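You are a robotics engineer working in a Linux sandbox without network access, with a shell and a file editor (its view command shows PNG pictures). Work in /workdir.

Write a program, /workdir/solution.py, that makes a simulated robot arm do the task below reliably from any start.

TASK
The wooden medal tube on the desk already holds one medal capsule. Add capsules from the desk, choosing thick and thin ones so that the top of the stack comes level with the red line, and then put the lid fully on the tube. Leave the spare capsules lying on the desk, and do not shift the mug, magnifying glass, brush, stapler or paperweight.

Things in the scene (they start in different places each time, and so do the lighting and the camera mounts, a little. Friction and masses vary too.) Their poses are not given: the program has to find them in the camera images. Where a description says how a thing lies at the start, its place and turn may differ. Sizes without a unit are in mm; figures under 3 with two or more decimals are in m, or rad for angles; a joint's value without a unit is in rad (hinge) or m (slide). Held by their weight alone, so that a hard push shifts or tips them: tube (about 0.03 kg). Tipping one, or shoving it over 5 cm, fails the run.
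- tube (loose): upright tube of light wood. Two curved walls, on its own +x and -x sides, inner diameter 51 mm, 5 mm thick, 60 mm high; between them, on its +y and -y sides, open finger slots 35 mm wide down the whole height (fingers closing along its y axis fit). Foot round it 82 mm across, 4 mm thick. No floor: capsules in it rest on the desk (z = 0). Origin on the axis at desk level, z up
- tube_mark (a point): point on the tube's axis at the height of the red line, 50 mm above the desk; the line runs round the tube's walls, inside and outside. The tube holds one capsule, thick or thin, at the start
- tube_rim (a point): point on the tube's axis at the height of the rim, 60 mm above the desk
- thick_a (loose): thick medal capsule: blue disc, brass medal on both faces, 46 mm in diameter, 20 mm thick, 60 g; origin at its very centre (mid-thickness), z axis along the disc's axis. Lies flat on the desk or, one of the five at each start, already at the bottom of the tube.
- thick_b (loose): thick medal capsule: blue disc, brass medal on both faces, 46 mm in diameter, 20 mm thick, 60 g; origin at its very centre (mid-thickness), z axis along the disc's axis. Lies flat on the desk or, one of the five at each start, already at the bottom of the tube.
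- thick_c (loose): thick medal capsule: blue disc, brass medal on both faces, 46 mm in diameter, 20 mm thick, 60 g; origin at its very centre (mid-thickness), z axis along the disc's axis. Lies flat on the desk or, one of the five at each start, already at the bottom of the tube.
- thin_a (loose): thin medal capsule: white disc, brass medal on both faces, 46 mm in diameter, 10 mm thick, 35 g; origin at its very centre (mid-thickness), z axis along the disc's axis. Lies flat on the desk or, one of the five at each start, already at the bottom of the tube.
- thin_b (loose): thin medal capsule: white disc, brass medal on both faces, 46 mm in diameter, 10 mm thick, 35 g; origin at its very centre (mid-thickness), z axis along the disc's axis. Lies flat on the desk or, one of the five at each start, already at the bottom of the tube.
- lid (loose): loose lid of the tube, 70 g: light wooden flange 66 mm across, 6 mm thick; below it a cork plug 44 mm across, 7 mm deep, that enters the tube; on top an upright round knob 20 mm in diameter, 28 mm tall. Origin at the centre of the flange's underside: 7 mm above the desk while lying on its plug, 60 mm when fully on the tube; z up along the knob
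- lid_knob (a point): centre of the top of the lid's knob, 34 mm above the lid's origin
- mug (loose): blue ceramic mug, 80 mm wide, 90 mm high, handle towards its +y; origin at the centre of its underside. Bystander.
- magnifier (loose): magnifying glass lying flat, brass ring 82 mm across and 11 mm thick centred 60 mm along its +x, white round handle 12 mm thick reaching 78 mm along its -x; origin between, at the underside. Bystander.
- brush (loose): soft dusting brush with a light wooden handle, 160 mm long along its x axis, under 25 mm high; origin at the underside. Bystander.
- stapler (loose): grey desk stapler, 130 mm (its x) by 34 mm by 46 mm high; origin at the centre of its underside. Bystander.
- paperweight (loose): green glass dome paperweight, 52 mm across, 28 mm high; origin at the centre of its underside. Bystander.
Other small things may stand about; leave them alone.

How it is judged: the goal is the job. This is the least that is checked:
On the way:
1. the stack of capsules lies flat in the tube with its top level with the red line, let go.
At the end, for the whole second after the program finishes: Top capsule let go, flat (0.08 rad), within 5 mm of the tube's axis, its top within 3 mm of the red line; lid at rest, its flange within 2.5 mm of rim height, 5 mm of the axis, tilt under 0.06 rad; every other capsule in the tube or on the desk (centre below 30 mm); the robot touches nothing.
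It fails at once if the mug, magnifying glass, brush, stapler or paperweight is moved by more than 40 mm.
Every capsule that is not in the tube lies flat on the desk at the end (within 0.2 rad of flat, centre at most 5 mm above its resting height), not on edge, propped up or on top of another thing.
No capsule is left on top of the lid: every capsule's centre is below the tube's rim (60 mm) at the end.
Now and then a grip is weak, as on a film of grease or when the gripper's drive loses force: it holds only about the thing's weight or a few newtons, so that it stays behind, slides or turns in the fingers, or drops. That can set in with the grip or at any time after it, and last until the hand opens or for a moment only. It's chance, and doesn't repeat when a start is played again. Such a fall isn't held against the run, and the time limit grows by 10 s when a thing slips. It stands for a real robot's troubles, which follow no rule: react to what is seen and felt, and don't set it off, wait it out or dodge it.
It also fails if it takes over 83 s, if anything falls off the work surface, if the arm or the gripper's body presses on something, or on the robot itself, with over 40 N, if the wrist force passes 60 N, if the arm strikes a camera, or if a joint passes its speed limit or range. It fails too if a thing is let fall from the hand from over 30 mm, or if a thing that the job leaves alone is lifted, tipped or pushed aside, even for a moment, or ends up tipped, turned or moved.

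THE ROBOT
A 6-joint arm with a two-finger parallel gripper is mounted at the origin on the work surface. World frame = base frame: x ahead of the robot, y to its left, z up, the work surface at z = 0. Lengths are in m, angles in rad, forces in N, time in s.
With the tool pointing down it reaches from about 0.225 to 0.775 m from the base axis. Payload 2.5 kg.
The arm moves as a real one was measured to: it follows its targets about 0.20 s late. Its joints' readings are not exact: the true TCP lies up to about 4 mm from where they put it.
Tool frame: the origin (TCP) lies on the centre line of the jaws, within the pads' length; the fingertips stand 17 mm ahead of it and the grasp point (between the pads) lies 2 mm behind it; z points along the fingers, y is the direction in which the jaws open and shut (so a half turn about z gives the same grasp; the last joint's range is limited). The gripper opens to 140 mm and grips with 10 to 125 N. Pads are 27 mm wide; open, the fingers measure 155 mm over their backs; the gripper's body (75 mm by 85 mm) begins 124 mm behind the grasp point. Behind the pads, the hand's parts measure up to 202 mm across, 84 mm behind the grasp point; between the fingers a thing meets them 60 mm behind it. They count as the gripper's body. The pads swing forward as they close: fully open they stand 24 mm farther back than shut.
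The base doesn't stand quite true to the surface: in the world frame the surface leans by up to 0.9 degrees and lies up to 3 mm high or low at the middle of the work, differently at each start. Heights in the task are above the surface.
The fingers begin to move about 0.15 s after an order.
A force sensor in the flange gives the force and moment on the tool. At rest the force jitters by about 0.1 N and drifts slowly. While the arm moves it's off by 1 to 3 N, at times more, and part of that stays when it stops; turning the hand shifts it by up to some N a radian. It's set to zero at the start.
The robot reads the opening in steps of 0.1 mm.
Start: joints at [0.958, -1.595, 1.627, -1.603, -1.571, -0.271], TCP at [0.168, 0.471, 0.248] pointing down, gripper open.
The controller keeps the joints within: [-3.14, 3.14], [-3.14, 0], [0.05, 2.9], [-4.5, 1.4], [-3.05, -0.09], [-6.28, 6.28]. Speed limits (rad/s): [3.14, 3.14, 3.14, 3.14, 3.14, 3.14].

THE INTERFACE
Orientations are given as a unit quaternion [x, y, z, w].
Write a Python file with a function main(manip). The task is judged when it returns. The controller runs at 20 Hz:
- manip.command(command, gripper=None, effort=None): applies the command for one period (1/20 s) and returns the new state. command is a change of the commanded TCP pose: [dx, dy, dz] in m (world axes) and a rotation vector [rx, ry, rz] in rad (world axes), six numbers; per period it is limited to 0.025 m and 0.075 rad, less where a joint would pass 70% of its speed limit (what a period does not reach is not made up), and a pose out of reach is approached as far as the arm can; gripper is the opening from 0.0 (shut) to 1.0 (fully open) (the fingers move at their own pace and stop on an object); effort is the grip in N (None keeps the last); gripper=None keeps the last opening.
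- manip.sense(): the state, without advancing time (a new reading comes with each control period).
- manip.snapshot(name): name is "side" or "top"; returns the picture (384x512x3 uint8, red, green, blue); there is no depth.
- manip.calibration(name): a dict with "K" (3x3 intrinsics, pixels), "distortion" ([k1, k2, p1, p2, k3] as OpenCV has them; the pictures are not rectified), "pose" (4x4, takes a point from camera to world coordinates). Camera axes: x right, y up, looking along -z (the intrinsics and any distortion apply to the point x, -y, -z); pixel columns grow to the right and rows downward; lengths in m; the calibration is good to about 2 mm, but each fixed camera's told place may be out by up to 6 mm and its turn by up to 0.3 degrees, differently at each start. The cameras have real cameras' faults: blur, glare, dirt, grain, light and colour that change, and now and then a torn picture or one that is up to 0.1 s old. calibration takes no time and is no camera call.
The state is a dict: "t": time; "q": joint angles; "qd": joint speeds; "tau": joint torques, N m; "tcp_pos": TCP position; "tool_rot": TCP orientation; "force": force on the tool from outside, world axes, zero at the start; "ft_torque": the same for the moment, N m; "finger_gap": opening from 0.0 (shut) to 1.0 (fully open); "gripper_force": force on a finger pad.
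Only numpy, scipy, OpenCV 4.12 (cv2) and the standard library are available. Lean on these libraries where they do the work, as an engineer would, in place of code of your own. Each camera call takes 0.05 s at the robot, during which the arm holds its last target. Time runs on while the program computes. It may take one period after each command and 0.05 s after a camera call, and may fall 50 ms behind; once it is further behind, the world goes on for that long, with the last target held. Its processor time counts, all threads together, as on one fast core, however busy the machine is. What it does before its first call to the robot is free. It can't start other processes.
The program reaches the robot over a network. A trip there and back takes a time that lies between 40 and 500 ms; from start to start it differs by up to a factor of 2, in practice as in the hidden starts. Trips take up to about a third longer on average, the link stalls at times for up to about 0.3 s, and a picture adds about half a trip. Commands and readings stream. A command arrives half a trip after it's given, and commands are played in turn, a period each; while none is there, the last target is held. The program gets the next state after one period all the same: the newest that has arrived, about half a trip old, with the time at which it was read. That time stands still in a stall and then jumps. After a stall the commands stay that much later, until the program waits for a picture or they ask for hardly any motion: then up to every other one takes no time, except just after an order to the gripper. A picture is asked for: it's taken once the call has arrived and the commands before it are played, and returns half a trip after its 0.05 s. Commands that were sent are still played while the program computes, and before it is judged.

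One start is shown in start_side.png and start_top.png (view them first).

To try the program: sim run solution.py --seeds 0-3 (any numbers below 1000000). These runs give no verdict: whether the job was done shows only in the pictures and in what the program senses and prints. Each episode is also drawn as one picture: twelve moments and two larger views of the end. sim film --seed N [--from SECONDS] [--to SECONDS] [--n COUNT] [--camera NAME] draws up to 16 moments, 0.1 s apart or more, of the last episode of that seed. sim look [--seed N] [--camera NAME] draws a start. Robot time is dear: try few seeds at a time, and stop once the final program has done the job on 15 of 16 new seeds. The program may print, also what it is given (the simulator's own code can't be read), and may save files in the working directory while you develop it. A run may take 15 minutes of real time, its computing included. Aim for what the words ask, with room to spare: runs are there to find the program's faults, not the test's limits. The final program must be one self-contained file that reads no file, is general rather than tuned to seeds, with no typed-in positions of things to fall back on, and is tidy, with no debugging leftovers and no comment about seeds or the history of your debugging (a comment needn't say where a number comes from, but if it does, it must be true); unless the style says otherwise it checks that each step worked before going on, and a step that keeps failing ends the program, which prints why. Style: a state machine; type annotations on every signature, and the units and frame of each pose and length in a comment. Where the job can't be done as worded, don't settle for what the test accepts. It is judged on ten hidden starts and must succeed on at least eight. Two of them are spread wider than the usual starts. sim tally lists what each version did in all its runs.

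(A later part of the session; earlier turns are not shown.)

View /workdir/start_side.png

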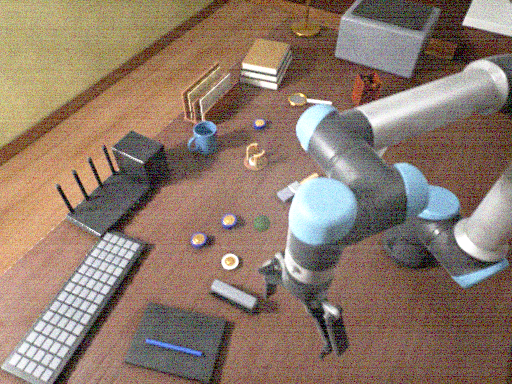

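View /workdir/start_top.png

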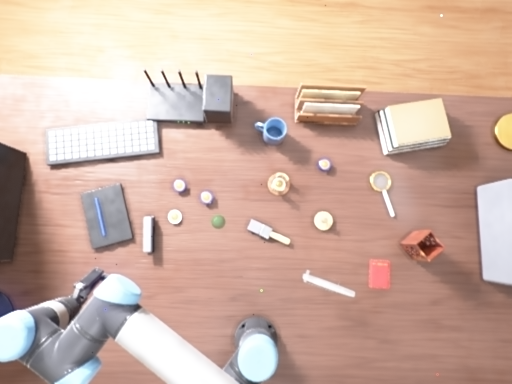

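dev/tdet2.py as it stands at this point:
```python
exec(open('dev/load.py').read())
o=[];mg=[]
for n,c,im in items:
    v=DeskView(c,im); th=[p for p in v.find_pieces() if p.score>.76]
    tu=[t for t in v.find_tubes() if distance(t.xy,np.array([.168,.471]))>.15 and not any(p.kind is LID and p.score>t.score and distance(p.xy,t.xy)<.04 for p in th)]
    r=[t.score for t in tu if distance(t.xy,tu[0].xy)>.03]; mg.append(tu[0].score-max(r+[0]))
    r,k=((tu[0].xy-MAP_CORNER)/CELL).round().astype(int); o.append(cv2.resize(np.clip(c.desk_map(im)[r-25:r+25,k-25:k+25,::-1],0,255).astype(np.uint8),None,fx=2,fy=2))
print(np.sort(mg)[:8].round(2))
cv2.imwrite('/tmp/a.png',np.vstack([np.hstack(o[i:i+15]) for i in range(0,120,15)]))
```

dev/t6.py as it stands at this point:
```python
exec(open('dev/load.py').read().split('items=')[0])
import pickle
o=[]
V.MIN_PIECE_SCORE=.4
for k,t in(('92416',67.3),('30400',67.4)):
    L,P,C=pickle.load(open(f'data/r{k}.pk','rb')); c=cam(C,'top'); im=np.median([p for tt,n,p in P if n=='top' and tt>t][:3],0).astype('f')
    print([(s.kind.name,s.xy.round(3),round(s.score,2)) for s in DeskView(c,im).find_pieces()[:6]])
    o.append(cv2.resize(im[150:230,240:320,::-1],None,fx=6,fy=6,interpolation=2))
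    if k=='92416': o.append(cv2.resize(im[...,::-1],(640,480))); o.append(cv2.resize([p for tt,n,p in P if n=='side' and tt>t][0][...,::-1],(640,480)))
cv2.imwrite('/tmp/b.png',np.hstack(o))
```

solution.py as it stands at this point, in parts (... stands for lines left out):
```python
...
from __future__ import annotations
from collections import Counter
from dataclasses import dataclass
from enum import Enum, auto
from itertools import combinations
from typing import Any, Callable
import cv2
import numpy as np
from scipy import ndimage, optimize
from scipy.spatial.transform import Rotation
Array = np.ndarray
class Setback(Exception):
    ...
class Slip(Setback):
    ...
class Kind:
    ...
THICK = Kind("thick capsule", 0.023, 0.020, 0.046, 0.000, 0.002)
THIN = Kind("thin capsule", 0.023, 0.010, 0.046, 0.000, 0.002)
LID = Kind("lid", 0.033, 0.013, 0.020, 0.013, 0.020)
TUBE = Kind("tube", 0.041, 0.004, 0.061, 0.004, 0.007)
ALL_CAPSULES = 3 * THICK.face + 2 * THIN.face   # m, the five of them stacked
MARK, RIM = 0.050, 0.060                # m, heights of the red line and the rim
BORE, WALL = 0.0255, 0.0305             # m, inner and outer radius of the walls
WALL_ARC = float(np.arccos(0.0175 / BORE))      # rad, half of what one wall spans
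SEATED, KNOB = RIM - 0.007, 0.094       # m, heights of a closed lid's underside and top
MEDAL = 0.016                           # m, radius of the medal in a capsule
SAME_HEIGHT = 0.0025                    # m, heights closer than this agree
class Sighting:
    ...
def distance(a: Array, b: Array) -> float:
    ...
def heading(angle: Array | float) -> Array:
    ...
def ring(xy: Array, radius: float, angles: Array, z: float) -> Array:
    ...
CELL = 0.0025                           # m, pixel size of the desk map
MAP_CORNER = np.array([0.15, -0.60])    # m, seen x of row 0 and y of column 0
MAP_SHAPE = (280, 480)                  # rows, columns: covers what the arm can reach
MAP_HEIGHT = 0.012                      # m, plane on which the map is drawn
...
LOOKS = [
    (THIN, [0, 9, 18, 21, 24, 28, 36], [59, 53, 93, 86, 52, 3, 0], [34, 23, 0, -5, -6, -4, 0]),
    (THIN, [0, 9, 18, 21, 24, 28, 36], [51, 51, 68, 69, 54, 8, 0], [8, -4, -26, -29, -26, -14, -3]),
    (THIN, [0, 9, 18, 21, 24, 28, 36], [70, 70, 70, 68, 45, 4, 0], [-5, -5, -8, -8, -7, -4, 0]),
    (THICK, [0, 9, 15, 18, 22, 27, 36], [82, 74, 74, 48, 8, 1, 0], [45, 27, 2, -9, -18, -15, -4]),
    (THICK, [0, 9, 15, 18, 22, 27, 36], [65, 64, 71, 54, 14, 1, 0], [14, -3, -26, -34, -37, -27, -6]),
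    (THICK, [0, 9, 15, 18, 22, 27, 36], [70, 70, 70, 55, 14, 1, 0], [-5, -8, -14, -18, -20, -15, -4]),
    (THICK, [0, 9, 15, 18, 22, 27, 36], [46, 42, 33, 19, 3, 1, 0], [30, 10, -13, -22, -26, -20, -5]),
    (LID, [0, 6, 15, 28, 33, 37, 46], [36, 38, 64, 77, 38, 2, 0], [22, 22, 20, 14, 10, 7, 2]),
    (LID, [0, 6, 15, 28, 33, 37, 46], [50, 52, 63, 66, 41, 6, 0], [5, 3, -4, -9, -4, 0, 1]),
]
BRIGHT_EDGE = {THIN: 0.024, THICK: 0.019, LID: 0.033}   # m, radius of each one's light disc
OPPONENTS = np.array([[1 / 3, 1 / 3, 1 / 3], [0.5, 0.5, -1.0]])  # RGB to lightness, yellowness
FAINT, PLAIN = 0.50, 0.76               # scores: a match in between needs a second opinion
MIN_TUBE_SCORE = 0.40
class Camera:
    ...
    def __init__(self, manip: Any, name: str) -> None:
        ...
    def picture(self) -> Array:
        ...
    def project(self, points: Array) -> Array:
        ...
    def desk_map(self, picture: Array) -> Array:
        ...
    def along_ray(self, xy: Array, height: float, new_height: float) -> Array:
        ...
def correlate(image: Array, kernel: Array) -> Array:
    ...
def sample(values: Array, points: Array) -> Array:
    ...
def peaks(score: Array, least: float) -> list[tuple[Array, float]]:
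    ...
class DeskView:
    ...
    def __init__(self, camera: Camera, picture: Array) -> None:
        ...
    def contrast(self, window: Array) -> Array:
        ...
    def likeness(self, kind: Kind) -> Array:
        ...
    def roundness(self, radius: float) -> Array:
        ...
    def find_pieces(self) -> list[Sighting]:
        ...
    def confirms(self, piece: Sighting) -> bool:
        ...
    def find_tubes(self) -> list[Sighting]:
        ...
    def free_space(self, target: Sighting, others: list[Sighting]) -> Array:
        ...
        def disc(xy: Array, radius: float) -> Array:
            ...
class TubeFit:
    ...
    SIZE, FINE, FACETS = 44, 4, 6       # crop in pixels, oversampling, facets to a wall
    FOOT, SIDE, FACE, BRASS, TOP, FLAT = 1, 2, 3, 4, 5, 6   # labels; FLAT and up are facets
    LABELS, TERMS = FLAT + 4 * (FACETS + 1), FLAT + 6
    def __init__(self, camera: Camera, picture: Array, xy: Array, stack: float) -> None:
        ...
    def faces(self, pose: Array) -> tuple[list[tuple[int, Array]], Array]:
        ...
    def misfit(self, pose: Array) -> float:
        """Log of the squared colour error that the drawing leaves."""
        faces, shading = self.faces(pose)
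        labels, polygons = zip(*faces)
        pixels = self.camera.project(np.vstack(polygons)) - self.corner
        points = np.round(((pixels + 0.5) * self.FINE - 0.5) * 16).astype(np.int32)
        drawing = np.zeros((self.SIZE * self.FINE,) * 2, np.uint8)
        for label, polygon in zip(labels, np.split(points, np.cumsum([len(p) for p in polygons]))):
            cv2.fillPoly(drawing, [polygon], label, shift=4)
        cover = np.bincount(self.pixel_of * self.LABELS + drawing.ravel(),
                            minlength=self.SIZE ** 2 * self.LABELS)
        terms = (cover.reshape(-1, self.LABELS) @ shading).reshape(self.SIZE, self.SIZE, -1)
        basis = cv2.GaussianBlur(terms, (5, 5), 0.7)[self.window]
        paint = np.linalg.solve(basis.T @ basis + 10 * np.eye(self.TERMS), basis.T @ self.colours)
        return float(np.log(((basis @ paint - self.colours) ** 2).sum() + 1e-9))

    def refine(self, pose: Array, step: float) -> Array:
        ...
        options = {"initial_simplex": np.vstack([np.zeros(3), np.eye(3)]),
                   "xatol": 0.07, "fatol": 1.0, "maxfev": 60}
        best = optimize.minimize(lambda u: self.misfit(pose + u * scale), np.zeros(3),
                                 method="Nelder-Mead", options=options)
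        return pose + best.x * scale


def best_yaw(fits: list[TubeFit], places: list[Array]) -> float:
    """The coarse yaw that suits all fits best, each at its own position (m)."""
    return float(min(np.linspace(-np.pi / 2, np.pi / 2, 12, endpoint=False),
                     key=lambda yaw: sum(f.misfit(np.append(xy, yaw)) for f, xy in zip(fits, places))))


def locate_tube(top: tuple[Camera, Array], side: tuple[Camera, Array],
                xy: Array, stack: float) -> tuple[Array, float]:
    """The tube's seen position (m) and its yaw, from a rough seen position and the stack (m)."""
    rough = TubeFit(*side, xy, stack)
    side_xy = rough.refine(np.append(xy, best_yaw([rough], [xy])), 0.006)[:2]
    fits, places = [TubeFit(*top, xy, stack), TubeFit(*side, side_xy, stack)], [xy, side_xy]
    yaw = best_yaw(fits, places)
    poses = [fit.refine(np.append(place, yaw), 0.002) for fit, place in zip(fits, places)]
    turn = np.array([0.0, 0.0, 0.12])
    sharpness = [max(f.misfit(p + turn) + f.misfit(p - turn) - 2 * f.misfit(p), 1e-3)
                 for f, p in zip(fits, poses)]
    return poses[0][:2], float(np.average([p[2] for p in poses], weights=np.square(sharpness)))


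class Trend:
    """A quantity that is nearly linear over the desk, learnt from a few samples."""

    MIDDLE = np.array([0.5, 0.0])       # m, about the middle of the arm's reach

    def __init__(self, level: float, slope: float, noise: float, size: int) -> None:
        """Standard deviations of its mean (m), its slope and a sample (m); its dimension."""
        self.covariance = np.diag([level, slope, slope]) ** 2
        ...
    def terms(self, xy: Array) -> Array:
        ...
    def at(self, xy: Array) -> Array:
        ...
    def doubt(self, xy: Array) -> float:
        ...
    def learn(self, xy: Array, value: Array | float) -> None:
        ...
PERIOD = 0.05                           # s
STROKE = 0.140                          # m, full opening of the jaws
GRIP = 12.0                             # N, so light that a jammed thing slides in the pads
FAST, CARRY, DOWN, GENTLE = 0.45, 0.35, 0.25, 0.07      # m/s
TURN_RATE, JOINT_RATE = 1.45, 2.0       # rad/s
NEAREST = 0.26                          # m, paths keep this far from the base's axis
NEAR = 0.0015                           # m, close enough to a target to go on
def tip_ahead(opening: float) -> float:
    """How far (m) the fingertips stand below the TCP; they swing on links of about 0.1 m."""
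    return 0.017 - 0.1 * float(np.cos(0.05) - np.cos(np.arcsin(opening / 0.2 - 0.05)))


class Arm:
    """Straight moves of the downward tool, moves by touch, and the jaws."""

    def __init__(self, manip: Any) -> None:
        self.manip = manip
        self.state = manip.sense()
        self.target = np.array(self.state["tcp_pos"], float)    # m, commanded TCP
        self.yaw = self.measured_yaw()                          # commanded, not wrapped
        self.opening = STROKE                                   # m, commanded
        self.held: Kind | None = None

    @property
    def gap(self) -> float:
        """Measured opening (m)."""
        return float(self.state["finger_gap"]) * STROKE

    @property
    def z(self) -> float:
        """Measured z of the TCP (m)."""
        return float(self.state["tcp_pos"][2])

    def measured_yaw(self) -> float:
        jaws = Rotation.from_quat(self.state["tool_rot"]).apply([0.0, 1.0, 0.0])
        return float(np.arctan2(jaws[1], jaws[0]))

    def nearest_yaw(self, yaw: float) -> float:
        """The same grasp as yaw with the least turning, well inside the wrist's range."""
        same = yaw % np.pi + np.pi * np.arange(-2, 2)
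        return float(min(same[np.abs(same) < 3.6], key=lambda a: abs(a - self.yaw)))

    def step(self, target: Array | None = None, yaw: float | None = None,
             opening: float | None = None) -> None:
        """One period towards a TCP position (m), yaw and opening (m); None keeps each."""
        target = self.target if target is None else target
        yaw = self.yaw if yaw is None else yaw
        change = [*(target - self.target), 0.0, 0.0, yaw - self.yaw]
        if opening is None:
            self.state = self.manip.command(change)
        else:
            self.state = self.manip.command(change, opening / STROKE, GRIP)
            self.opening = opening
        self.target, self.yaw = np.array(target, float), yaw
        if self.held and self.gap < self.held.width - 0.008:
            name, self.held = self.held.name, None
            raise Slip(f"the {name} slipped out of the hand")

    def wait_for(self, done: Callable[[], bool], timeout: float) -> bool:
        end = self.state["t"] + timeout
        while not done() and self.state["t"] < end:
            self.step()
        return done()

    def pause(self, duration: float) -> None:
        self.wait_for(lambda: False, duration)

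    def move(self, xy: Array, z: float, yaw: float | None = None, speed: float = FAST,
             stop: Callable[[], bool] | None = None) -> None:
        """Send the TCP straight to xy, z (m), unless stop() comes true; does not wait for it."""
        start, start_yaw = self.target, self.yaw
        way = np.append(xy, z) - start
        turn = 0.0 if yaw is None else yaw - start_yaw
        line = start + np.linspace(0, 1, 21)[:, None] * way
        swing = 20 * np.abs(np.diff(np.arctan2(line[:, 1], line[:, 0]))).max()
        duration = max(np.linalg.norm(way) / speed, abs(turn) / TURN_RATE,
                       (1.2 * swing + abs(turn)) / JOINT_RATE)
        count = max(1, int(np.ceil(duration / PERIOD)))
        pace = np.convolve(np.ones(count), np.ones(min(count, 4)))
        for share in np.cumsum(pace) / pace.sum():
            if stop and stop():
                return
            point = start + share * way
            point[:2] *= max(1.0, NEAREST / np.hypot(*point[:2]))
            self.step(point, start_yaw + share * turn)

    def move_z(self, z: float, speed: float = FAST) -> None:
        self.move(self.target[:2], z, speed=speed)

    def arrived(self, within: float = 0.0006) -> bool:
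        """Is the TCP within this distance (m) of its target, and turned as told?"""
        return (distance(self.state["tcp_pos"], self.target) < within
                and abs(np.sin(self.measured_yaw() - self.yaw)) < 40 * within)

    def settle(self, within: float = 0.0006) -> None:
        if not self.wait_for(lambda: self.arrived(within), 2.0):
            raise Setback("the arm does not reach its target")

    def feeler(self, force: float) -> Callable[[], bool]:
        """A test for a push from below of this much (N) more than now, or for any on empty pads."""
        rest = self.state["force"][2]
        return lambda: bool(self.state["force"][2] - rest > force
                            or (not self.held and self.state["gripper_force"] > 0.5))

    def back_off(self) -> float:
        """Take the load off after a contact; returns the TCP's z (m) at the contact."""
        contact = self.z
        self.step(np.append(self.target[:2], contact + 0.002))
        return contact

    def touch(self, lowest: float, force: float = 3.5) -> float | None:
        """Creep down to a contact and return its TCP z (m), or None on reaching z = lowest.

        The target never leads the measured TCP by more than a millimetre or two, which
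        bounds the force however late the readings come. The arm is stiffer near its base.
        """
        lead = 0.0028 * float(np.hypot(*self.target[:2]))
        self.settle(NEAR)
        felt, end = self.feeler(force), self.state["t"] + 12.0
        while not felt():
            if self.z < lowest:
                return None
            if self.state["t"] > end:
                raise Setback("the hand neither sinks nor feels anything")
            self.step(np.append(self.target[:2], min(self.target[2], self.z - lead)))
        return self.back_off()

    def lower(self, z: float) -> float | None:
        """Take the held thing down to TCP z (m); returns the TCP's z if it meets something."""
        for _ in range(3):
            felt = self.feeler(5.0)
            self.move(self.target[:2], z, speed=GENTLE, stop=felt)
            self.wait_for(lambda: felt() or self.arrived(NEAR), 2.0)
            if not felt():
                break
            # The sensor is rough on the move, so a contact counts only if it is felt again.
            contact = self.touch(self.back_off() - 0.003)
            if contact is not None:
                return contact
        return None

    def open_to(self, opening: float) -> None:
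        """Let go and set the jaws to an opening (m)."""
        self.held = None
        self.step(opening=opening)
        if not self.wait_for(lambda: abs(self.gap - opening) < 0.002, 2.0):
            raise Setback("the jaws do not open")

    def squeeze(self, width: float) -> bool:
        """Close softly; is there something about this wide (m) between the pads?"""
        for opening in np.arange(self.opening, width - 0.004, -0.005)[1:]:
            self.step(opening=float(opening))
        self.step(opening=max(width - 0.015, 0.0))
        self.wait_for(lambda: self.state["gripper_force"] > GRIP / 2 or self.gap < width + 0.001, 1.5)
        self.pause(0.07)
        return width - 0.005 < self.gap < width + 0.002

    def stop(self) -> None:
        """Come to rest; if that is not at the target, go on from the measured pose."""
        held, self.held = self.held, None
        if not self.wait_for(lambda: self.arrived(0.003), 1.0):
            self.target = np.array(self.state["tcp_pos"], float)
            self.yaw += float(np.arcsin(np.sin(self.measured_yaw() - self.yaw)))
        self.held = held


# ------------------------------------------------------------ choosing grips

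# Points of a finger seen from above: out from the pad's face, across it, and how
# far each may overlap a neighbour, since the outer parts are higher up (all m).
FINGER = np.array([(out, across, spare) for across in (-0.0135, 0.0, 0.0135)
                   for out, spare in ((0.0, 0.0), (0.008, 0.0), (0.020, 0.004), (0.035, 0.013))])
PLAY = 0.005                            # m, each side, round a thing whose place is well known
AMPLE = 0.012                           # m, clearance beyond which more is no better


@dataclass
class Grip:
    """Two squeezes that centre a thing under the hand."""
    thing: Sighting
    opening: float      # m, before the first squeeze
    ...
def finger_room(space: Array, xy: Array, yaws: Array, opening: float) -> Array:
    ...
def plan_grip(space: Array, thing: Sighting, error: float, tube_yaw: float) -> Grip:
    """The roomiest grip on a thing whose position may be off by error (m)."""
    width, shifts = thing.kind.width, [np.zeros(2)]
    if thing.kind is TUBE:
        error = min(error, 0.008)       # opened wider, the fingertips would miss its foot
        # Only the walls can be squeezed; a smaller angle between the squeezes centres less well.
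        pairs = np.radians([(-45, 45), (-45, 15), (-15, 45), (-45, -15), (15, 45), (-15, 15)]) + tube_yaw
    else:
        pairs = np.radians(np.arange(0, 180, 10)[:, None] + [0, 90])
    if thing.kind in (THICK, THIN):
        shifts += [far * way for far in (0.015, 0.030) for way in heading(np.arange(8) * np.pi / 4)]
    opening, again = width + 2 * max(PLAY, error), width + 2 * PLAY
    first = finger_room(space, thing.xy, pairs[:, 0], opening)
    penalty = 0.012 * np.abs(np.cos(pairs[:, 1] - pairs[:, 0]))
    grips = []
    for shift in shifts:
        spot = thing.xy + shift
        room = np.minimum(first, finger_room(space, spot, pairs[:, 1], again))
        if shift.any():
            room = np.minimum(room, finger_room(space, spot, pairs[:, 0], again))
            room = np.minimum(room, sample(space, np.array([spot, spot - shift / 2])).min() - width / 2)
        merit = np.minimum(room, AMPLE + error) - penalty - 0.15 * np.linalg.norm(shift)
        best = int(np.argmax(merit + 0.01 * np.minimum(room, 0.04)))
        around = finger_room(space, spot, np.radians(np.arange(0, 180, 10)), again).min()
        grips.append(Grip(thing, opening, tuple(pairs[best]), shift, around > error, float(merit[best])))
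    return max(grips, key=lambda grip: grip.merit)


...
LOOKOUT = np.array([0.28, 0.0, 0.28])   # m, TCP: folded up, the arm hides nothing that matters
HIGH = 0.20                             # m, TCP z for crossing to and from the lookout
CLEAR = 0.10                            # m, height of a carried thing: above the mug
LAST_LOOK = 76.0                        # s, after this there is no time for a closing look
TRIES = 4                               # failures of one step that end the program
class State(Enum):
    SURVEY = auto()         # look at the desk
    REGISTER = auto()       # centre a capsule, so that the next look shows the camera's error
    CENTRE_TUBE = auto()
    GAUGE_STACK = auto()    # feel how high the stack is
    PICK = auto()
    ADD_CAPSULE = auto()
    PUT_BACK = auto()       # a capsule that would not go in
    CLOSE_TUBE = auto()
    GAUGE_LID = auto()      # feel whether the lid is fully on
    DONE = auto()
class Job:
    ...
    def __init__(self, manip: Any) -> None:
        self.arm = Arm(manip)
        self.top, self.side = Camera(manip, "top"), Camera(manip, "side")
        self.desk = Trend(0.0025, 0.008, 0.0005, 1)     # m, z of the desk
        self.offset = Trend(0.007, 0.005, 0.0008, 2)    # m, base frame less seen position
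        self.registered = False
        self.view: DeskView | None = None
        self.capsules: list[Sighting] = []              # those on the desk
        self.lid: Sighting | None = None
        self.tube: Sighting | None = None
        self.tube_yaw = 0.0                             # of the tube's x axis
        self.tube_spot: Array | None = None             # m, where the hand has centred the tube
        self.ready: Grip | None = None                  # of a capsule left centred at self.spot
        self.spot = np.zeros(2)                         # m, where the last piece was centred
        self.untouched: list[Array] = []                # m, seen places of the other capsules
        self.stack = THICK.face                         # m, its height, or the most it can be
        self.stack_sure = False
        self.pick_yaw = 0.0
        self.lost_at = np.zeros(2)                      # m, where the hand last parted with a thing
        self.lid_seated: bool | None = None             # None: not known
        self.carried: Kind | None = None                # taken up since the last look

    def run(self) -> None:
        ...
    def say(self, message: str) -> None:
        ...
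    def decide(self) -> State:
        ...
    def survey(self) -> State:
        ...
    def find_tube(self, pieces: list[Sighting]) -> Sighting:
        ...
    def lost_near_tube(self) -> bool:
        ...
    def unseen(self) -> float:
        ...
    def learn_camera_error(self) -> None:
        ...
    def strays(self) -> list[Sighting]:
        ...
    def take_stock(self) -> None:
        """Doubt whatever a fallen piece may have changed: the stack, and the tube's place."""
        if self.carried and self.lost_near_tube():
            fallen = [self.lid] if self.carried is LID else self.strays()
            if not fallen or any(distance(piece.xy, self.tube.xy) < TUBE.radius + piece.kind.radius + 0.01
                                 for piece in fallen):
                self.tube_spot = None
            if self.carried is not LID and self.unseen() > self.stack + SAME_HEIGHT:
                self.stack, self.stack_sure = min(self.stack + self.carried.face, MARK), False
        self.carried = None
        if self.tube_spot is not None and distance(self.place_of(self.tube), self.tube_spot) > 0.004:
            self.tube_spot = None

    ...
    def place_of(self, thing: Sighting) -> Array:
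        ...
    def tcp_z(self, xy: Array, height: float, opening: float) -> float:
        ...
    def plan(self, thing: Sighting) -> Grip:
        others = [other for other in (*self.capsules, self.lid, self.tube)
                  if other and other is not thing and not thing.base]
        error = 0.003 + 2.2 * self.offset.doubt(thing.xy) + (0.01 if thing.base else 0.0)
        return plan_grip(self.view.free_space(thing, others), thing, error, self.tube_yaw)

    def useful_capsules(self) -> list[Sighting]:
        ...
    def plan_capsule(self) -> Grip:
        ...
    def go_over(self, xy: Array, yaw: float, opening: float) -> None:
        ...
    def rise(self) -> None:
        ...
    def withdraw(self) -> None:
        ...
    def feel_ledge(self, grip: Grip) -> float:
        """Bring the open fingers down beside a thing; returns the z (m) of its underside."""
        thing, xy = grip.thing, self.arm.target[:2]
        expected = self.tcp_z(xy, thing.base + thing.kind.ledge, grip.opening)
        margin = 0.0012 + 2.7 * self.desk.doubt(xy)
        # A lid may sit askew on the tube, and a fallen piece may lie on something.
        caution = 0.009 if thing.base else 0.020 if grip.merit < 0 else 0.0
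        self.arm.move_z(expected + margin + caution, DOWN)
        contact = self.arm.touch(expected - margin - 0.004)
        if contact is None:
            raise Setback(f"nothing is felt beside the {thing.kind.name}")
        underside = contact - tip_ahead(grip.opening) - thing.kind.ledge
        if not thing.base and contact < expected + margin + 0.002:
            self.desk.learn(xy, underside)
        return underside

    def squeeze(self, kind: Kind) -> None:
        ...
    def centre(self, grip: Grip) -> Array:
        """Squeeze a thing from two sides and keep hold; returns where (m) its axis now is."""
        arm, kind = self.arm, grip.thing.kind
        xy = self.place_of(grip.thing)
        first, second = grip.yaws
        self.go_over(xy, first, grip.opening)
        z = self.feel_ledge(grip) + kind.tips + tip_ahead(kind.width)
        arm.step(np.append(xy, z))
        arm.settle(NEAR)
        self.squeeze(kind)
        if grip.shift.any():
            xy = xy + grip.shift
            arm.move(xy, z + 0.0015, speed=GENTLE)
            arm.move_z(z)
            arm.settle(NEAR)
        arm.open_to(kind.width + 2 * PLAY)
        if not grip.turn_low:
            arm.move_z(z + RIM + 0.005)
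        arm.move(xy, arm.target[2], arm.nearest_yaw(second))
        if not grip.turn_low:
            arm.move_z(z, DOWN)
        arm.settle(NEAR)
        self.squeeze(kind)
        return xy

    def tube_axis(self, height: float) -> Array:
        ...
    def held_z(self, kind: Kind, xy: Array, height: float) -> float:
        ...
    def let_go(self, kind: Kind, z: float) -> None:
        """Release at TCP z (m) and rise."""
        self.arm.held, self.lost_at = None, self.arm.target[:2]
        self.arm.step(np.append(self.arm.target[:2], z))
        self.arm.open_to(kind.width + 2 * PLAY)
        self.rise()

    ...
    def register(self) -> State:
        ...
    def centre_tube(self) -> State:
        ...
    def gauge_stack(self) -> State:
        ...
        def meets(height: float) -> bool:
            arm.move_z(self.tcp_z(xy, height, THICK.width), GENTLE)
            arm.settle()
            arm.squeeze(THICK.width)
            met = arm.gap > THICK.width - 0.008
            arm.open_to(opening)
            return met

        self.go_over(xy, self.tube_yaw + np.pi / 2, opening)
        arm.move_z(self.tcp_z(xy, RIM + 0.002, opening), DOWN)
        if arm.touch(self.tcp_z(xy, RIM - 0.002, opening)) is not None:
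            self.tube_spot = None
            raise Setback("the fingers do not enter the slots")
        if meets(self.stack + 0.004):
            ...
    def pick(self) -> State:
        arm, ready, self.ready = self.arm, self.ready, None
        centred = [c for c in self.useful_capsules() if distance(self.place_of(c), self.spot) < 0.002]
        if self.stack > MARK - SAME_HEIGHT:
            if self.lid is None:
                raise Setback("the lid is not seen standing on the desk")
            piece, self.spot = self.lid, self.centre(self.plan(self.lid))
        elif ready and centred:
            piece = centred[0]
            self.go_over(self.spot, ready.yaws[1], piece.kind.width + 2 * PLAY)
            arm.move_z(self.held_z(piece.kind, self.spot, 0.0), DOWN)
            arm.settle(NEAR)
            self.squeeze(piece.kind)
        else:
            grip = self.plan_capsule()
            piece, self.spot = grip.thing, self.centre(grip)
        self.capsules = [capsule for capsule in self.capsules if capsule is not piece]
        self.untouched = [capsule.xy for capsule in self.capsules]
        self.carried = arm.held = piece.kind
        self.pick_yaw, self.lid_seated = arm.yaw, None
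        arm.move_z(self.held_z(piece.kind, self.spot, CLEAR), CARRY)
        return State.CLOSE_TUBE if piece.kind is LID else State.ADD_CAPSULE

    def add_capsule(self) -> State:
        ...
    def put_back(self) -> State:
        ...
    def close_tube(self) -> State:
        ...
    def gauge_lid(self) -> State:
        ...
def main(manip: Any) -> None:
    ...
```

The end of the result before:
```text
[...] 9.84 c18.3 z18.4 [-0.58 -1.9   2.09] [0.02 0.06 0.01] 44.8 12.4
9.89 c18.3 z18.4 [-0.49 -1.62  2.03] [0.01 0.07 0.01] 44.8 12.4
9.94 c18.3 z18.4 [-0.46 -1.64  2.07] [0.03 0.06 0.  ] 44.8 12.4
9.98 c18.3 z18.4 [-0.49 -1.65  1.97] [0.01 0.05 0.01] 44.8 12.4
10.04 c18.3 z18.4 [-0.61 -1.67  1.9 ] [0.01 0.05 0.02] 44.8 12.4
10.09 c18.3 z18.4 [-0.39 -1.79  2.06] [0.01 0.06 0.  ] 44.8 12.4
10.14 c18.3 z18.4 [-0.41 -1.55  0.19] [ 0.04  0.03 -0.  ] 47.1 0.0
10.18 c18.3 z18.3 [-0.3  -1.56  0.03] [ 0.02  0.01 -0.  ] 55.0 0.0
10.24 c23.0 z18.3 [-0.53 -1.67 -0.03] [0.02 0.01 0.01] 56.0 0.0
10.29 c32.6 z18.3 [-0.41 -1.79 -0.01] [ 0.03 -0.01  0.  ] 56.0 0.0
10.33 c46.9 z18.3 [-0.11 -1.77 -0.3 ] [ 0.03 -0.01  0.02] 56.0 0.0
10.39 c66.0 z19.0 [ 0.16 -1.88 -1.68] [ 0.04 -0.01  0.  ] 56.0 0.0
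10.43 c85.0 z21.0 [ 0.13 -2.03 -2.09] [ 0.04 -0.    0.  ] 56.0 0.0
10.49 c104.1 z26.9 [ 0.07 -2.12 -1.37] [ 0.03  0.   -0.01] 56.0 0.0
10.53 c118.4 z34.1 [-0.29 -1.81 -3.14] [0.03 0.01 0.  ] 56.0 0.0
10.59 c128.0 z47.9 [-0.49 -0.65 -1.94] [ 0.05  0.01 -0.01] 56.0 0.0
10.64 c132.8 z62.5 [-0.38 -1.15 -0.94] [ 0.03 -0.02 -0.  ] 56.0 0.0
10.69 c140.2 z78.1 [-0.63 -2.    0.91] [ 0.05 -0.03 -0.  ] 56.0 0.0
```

```bash
cd /workdir; cat > dev/tfit.py <<'E'
exec(open('dev/load.py').read().split('items=')[0])
import pickle
o=[]
for k,st in(('67776',.02),('08864',.02),('04128',.01),('54464',.01),('07744',.01),('63936',.02)):
    L,P,C=pickle.load(open(f'data/r{k}.pk','rb')); ct,cs=cam(C,'top'),cam(C,'side')
    a,b=(np.median([p[2] for p in P[i:i+3]],0).astype('f') for i in(6,9))
    xy=[t for t in DeskView(ct,a).find_tubes() if abs(t.xy[1])<.2][0].xy
    p,y=locate_tube((ct,a),(cs,b),xy,st); f=TubeFit(ct,a,xy,st)
    g=np.arange(-8,8.1,1)*1e-3; Mi=np.array([[f.misfit(np.array([xy[0]+u,xy[1]+w,y])) for w in g] for u in g]); i=np.unravel_index(Mi.argmin(),Mi.shape)
    print(k,(p-xy)*1e3,np.degrees(y),'grid',g[i[0]],g[i[1]],Mi.min(),f.misfit(np.append(p,y)))
    u,w=f.corner.astype(int); z=cv2.resize(a[w:w+44,u:u+44,::-1].astype(np.uint8),None,fx=14,fy=14,interpolation=2)
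    for l,poly in f.faces(np.append(p,y))[0]:
        if l in(1,5): cv2.polylines(z,[((ct.project(poly)-f.corner+.5)*14).astype(np.int32)],True,(0,255,0))
    o.append(z)
cv2.imwrite('/tmp/a.png',np.vstack([np.hstack(o[:3]),np.hstack(o[3:])]))
E
OMP_NUM_THREADS=1 python3 dev/tfit.py
```

View /tmp/a.png

```text
67776 [2.31052829 0.03786715] 9.904118157316898 grid -0.007 -0.001 1.866089087381311 2.484105613294813
08864 [-0.5065639  -0.40355164] 31.51156975938283 grid 0.005 0.004 1.8218887287803338 1.9760942824343068
04128 [-1.04427441  0.23036932] -33.411320108066995 grid -0.001 0.0 2.753388897058547 2.7486072180919394
54464 [-0.49470451 -0.80037834] 5.072624294076365 grid 0.0 -0.001 2.670560797334637 2.6349948859497787
07744 [-1.35803701 -0.78810112] 9.258608250380096 grid -0.001 -0.001 2.5230058050922706 2.4726757352656294
63936 [-3.07715567  0.33247948] 31.94683521091266 grid -0.003 0.0 2.0991589151961456 2.173898483740512
```

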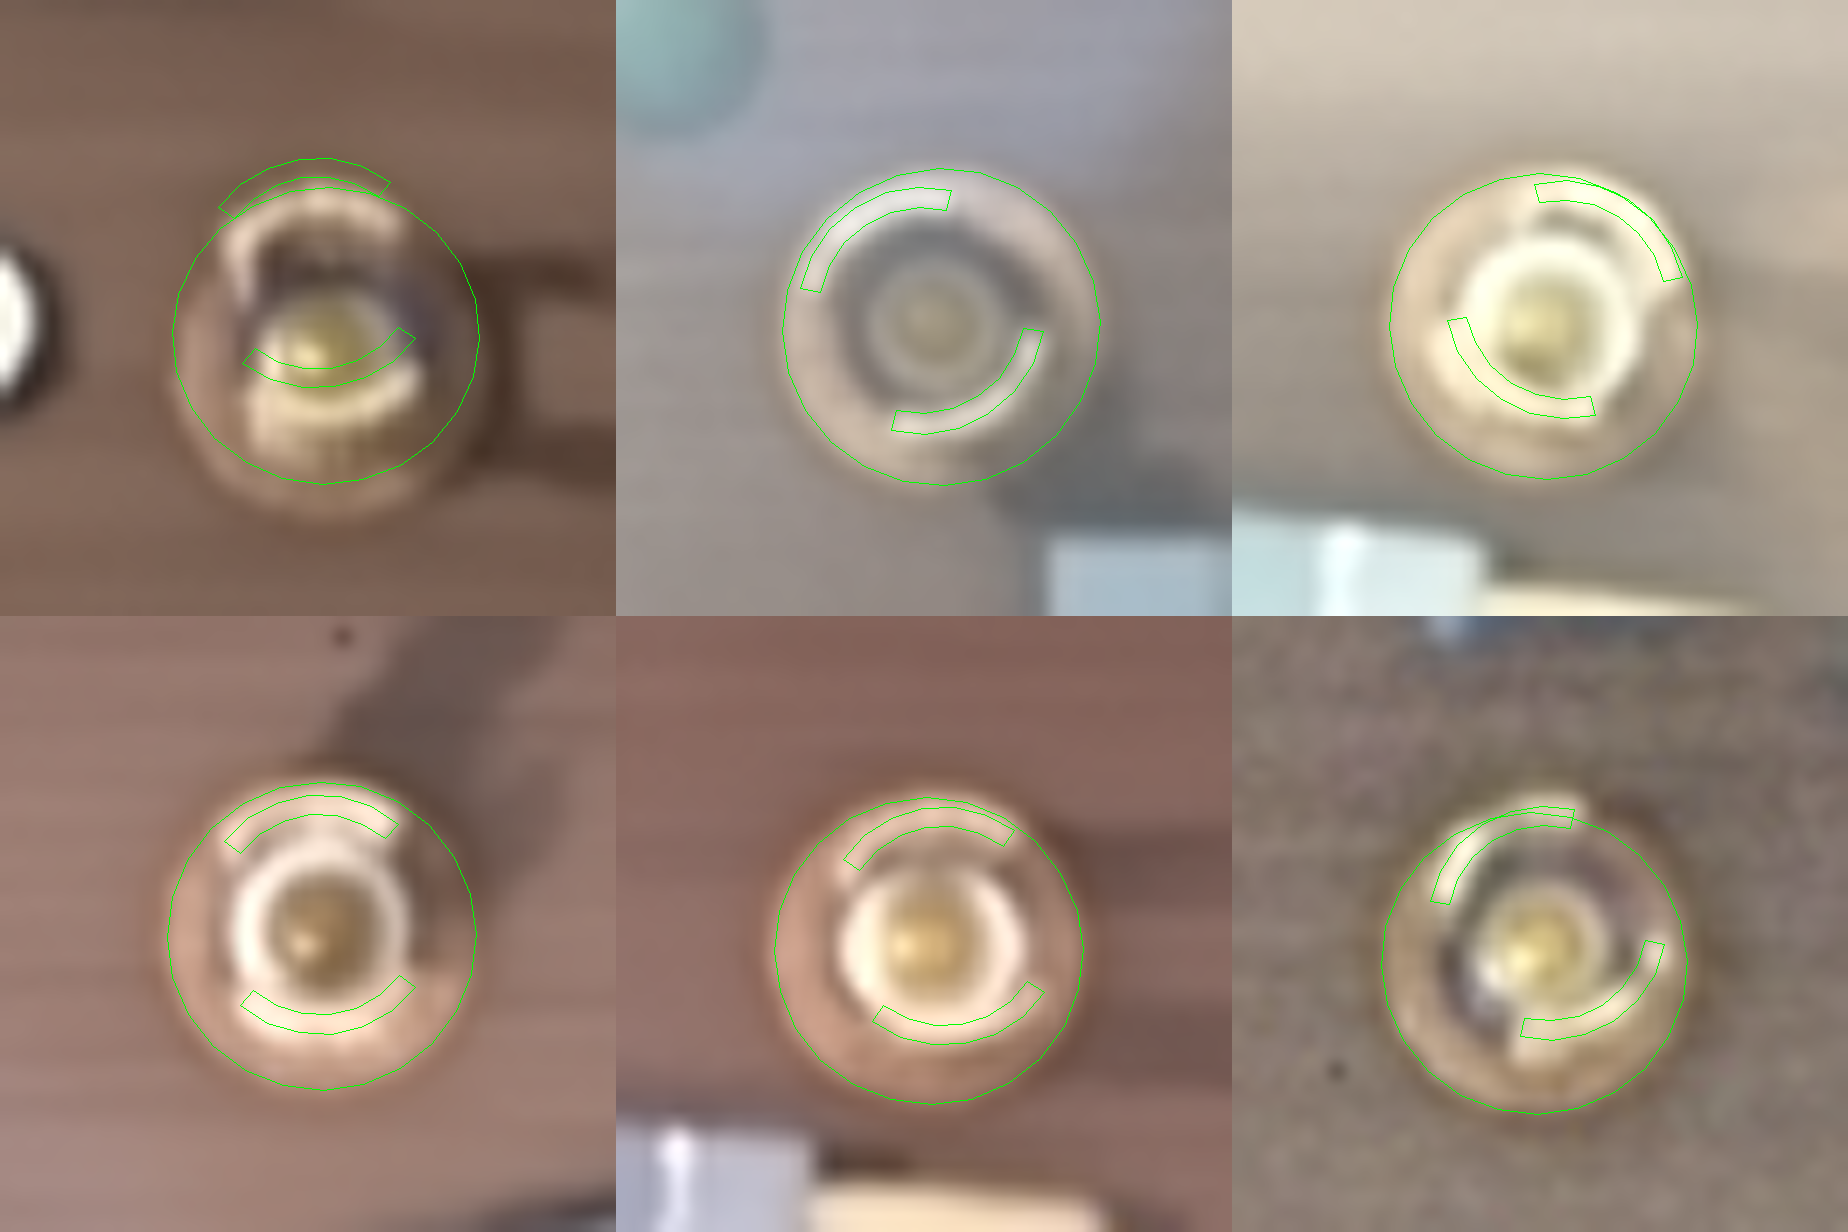

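```bash
cd /workdir; python3 - <<'E'
s=open('solution.py').read()
def R(a,b):
    global s
    assert s.count(a)==1,a
    s=s.replace(a,b)
R('''        return float(np.log(((basis @ paint - self.colours) ** 2).sum() + 1e-9))''','''        dark_rim = paint[self.TOP].sum() < 0.9 * paint[self.FOOT].sum()      # a sign of a false fit
        return float(np.log(((basis @ paint - self.colours) ** 2).sum() + 1e-9) + 0.5 * dark_rim)''')
a=s.index('    fits, places = [TubeFit(*top'); b=s.index('    turn = np.array([0.0, 0.0, 0.12])')
s=s[:a]+'''    fits = [TubeFit(*top, xy, stack), TubeFit(*side, side_xy, stack)]
    # The rim sticks out past the foot's far edge and draws the rough position away from the camera.
    nearer = [top[0].along_ray(xy, 0.0, height) for height in np.linspace(0.0, RIM / 2, 4)]
    yaw, places = min(((best_yaw(fits, [place, side_xy]), [place, side_xy]) for place in nearer[::2]),
                      key=lambda guess: sum(f.misfit(np.append(p, guess[0])) for f, p in zip(fits, guess[1])))
    places[0] = min(nearer, key=lambda place: fits[0].misfit(np.append(place, yaw)))
    poses = [fit.refine(np.append(place, yaw), 0.002) for fit, place in zip(fits, places)]
'''+s[b:]
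# simpler form of the same search
a=s.index('def best_yaw'); b=s.index('    turn = np.array([0.0, 0.0, 0.12])')
s=s[:a]+'''def locate_tube(top: tuple[Camera, Array], side: tuple[Camera, Array],
                xy: Array, stack: float) -> tuple[Array, float]:
    """The tube's seen position (m) and its yaw, from a rough seen position and the stack (m)."""
    yaws = np.linspace(-np.pi / 2, np.pi / 2, 12, endpoint=False)

    def scan(fit: TubeFit, place: Array) -> Array:
        return np.array([fit.misfit(np.append(place, yaw)) for yaw in yaws])

    rough = TubeFit(*side, xy, stack)
    side_xy = rough.refine(np.append(xy, yaws[scan(rough, xy).argmin()]), 0.006)[:2]
    fits = [TubeFit(*top, xy, stack), TubeFit(*side, side_xy, stack)]
    # The rim sticks out past the foot's far edge and draws the rough position away from the camera.
    nearer = [top[0].along_ray(xy, 0.0, height) for height in np.linspace(0.0, RIM / 2, 4)]
    table = np.array([scan(fits[0], place) for place in nearer]) + scan(fits[1], side_xy)
    row, column = np.unravel_index(table.argmin(), table.shape)
    poses = [fit.refine(np.append(place, yaws[column]), 0.002) for fit, place in zip(fits, (nearer[row], side_xy))]
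'''+s[b:]
# grips
R("    opening: float      # m, before the first squeeze","    opening: float      # m, before each squeeze")
R("        error = min(error, 0.008)       # opened wider, the fingertips would miss its foot\n","")
R("    opening, again = width + 2 * max(PLAY, error), width + 2 * PLAY\n","    opening = width + 2 * error\n")
s=s.replace(", again)",", opening)")
R("around > error,","around > error - 0.003,")
R("error = 0.003 + 2.2 * self.offset.doubt(thing.xy) + (0.01 if thing.base else 0.0)","error = max(0.004 + 2.0 * self.offset.doubt(thing.xy), 0.015 if thing.base else 0.008)")
R('''        thing, xy = grip.thing, self.arm.target[:2]
        expected = self.tcp_z(xy, thing.base + thing.kind.ledge, grip.opening)
''','''        thing, xy, opening = grip.thing, self.arm.target[:2], grip.opening
        if thing.kind.ledge:
            opening = min(opening, 2 * thing.kind.radius - 0.006)   # so as not to miss the ledge
        expected = self.tcp_z(xy, thing.base + thing.kind.ledge, opening)
''')
R('''        contact = self.arm.touch(expected - margin - 0.004)''','''        if opening < grip.opening:
            self.arm.settle(0.02)
            self.arm.open_to(opening)
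        contact = self.arm.touch(expected - margin - 0.004)''')
R("contact - tip_ahead(grip.opening) - thing","contact - tip_ahead(opening) - thing")
R('''        arm.open_to(kind.width + 2 * PLAY)
        if not grip.turn_low''','''        arm.open_to(grip.opening)       # as wide as before: the thing is not yet centred sideways
        if not grip.turn_low''')
R("ready.yaws[1], piece.kind.width + 2 * PLAY)","ready.yaws[1], min(ready.opening, piece.kind.width + 4 * PLAY))")
R("# m, each side, round a thing whose place is well known","# m, each side, when the jaws let go")
R("Trend(0.007, 0.005, 0.0008, 2)    #","Trend(0.007, 0.005, 0.0012, 2)    #")
R('''        if self.tube_spot is not None and distance(self.place_of(self.tube), self.tube_spot) > 0.004:
            self.tube_spot = None
''','''        if self.tube_spot is not None and distance(self.place_of(self.tube), self.tube_spot) > 0.004:
            self.tube_spot = None
''')
open('solution.py','w').write(s)
E
OMP_NUM_THREADS=1 python3 dev/tfit.py; cat > dev/tfit2.py <<'E'
exec(open('dev/load.py').read())
o=[];dd=[]
for n,c,im in items:
    v=DeskView(c,im); th=[p for p in v.find_pieces() if p.score>.72]
    xy=[t for t in v.find_tubes() if abs(t.xy[1])<.25 and not any(p.kind is LID and p.score>t.score and distance(p.xy,t.xy)<.04 for p in th)][0].xy
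    st=.01 if sum(p.kind is THIN and distance(p.xy,xy)>.04 for p in th)==1 else .02
    p,y=locate_tube((c,im),(c,im),xy,st); f=TubeFit(c,im,xy,st)
    u,w=f.corner.astype(int)+5; z=cv2.resize(im[w:w+34,u:u+34,::-1].astype(np.uint8),None,fx=5,fy=5,interpolation=2)
    for l,poly in f.faces(np.append(p,y))[0]:
        if l in(1,5): cv2.polylines(z,[((c.project(poly)-f.corner-5+.5)*5).astype(np.int32)],True,(0,200,0))
    o.append(z)
cv2.imwrite('/tmp/a.png',np.vstack([np.hstack(o[i:i+12]) for i in range(0,120,12)]))
E
OMP_NUM_THREADS=1 python3 dev/tfit2.py
```

View /tmp/a.png

```text
67776 [-6.7665271  -1.16945105] 7.5952153871543056 grid -0.007 -0.001 1.893818988491357 1.8558637924854053
08864 [-0.5396703  -0.16984577] 31.787556891074484 grid -0.001 -0.001 1.9339298039803974 1.9472078788975913
04128 [-0.897614   0.0397085] -33.52379182824461 grid -0.001 0.0 2.7533888970585476 2.7389047866269727
54464 [-0.49470451 -0.80037834] 5.072624294076365 grid 0.0 -0.001 2.670560797334637 2.6349948859497787
07744 [-1.01423261 -1.11180032] 8.914595300347871 grid -0.001 -0.001 2.515437124341987 2.4874229470816323
63936 [-2.91629216  0.35263657] 31.26535088522172 grid -0.003 0.0 2.1486648601480867 2.1515883046762463
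```

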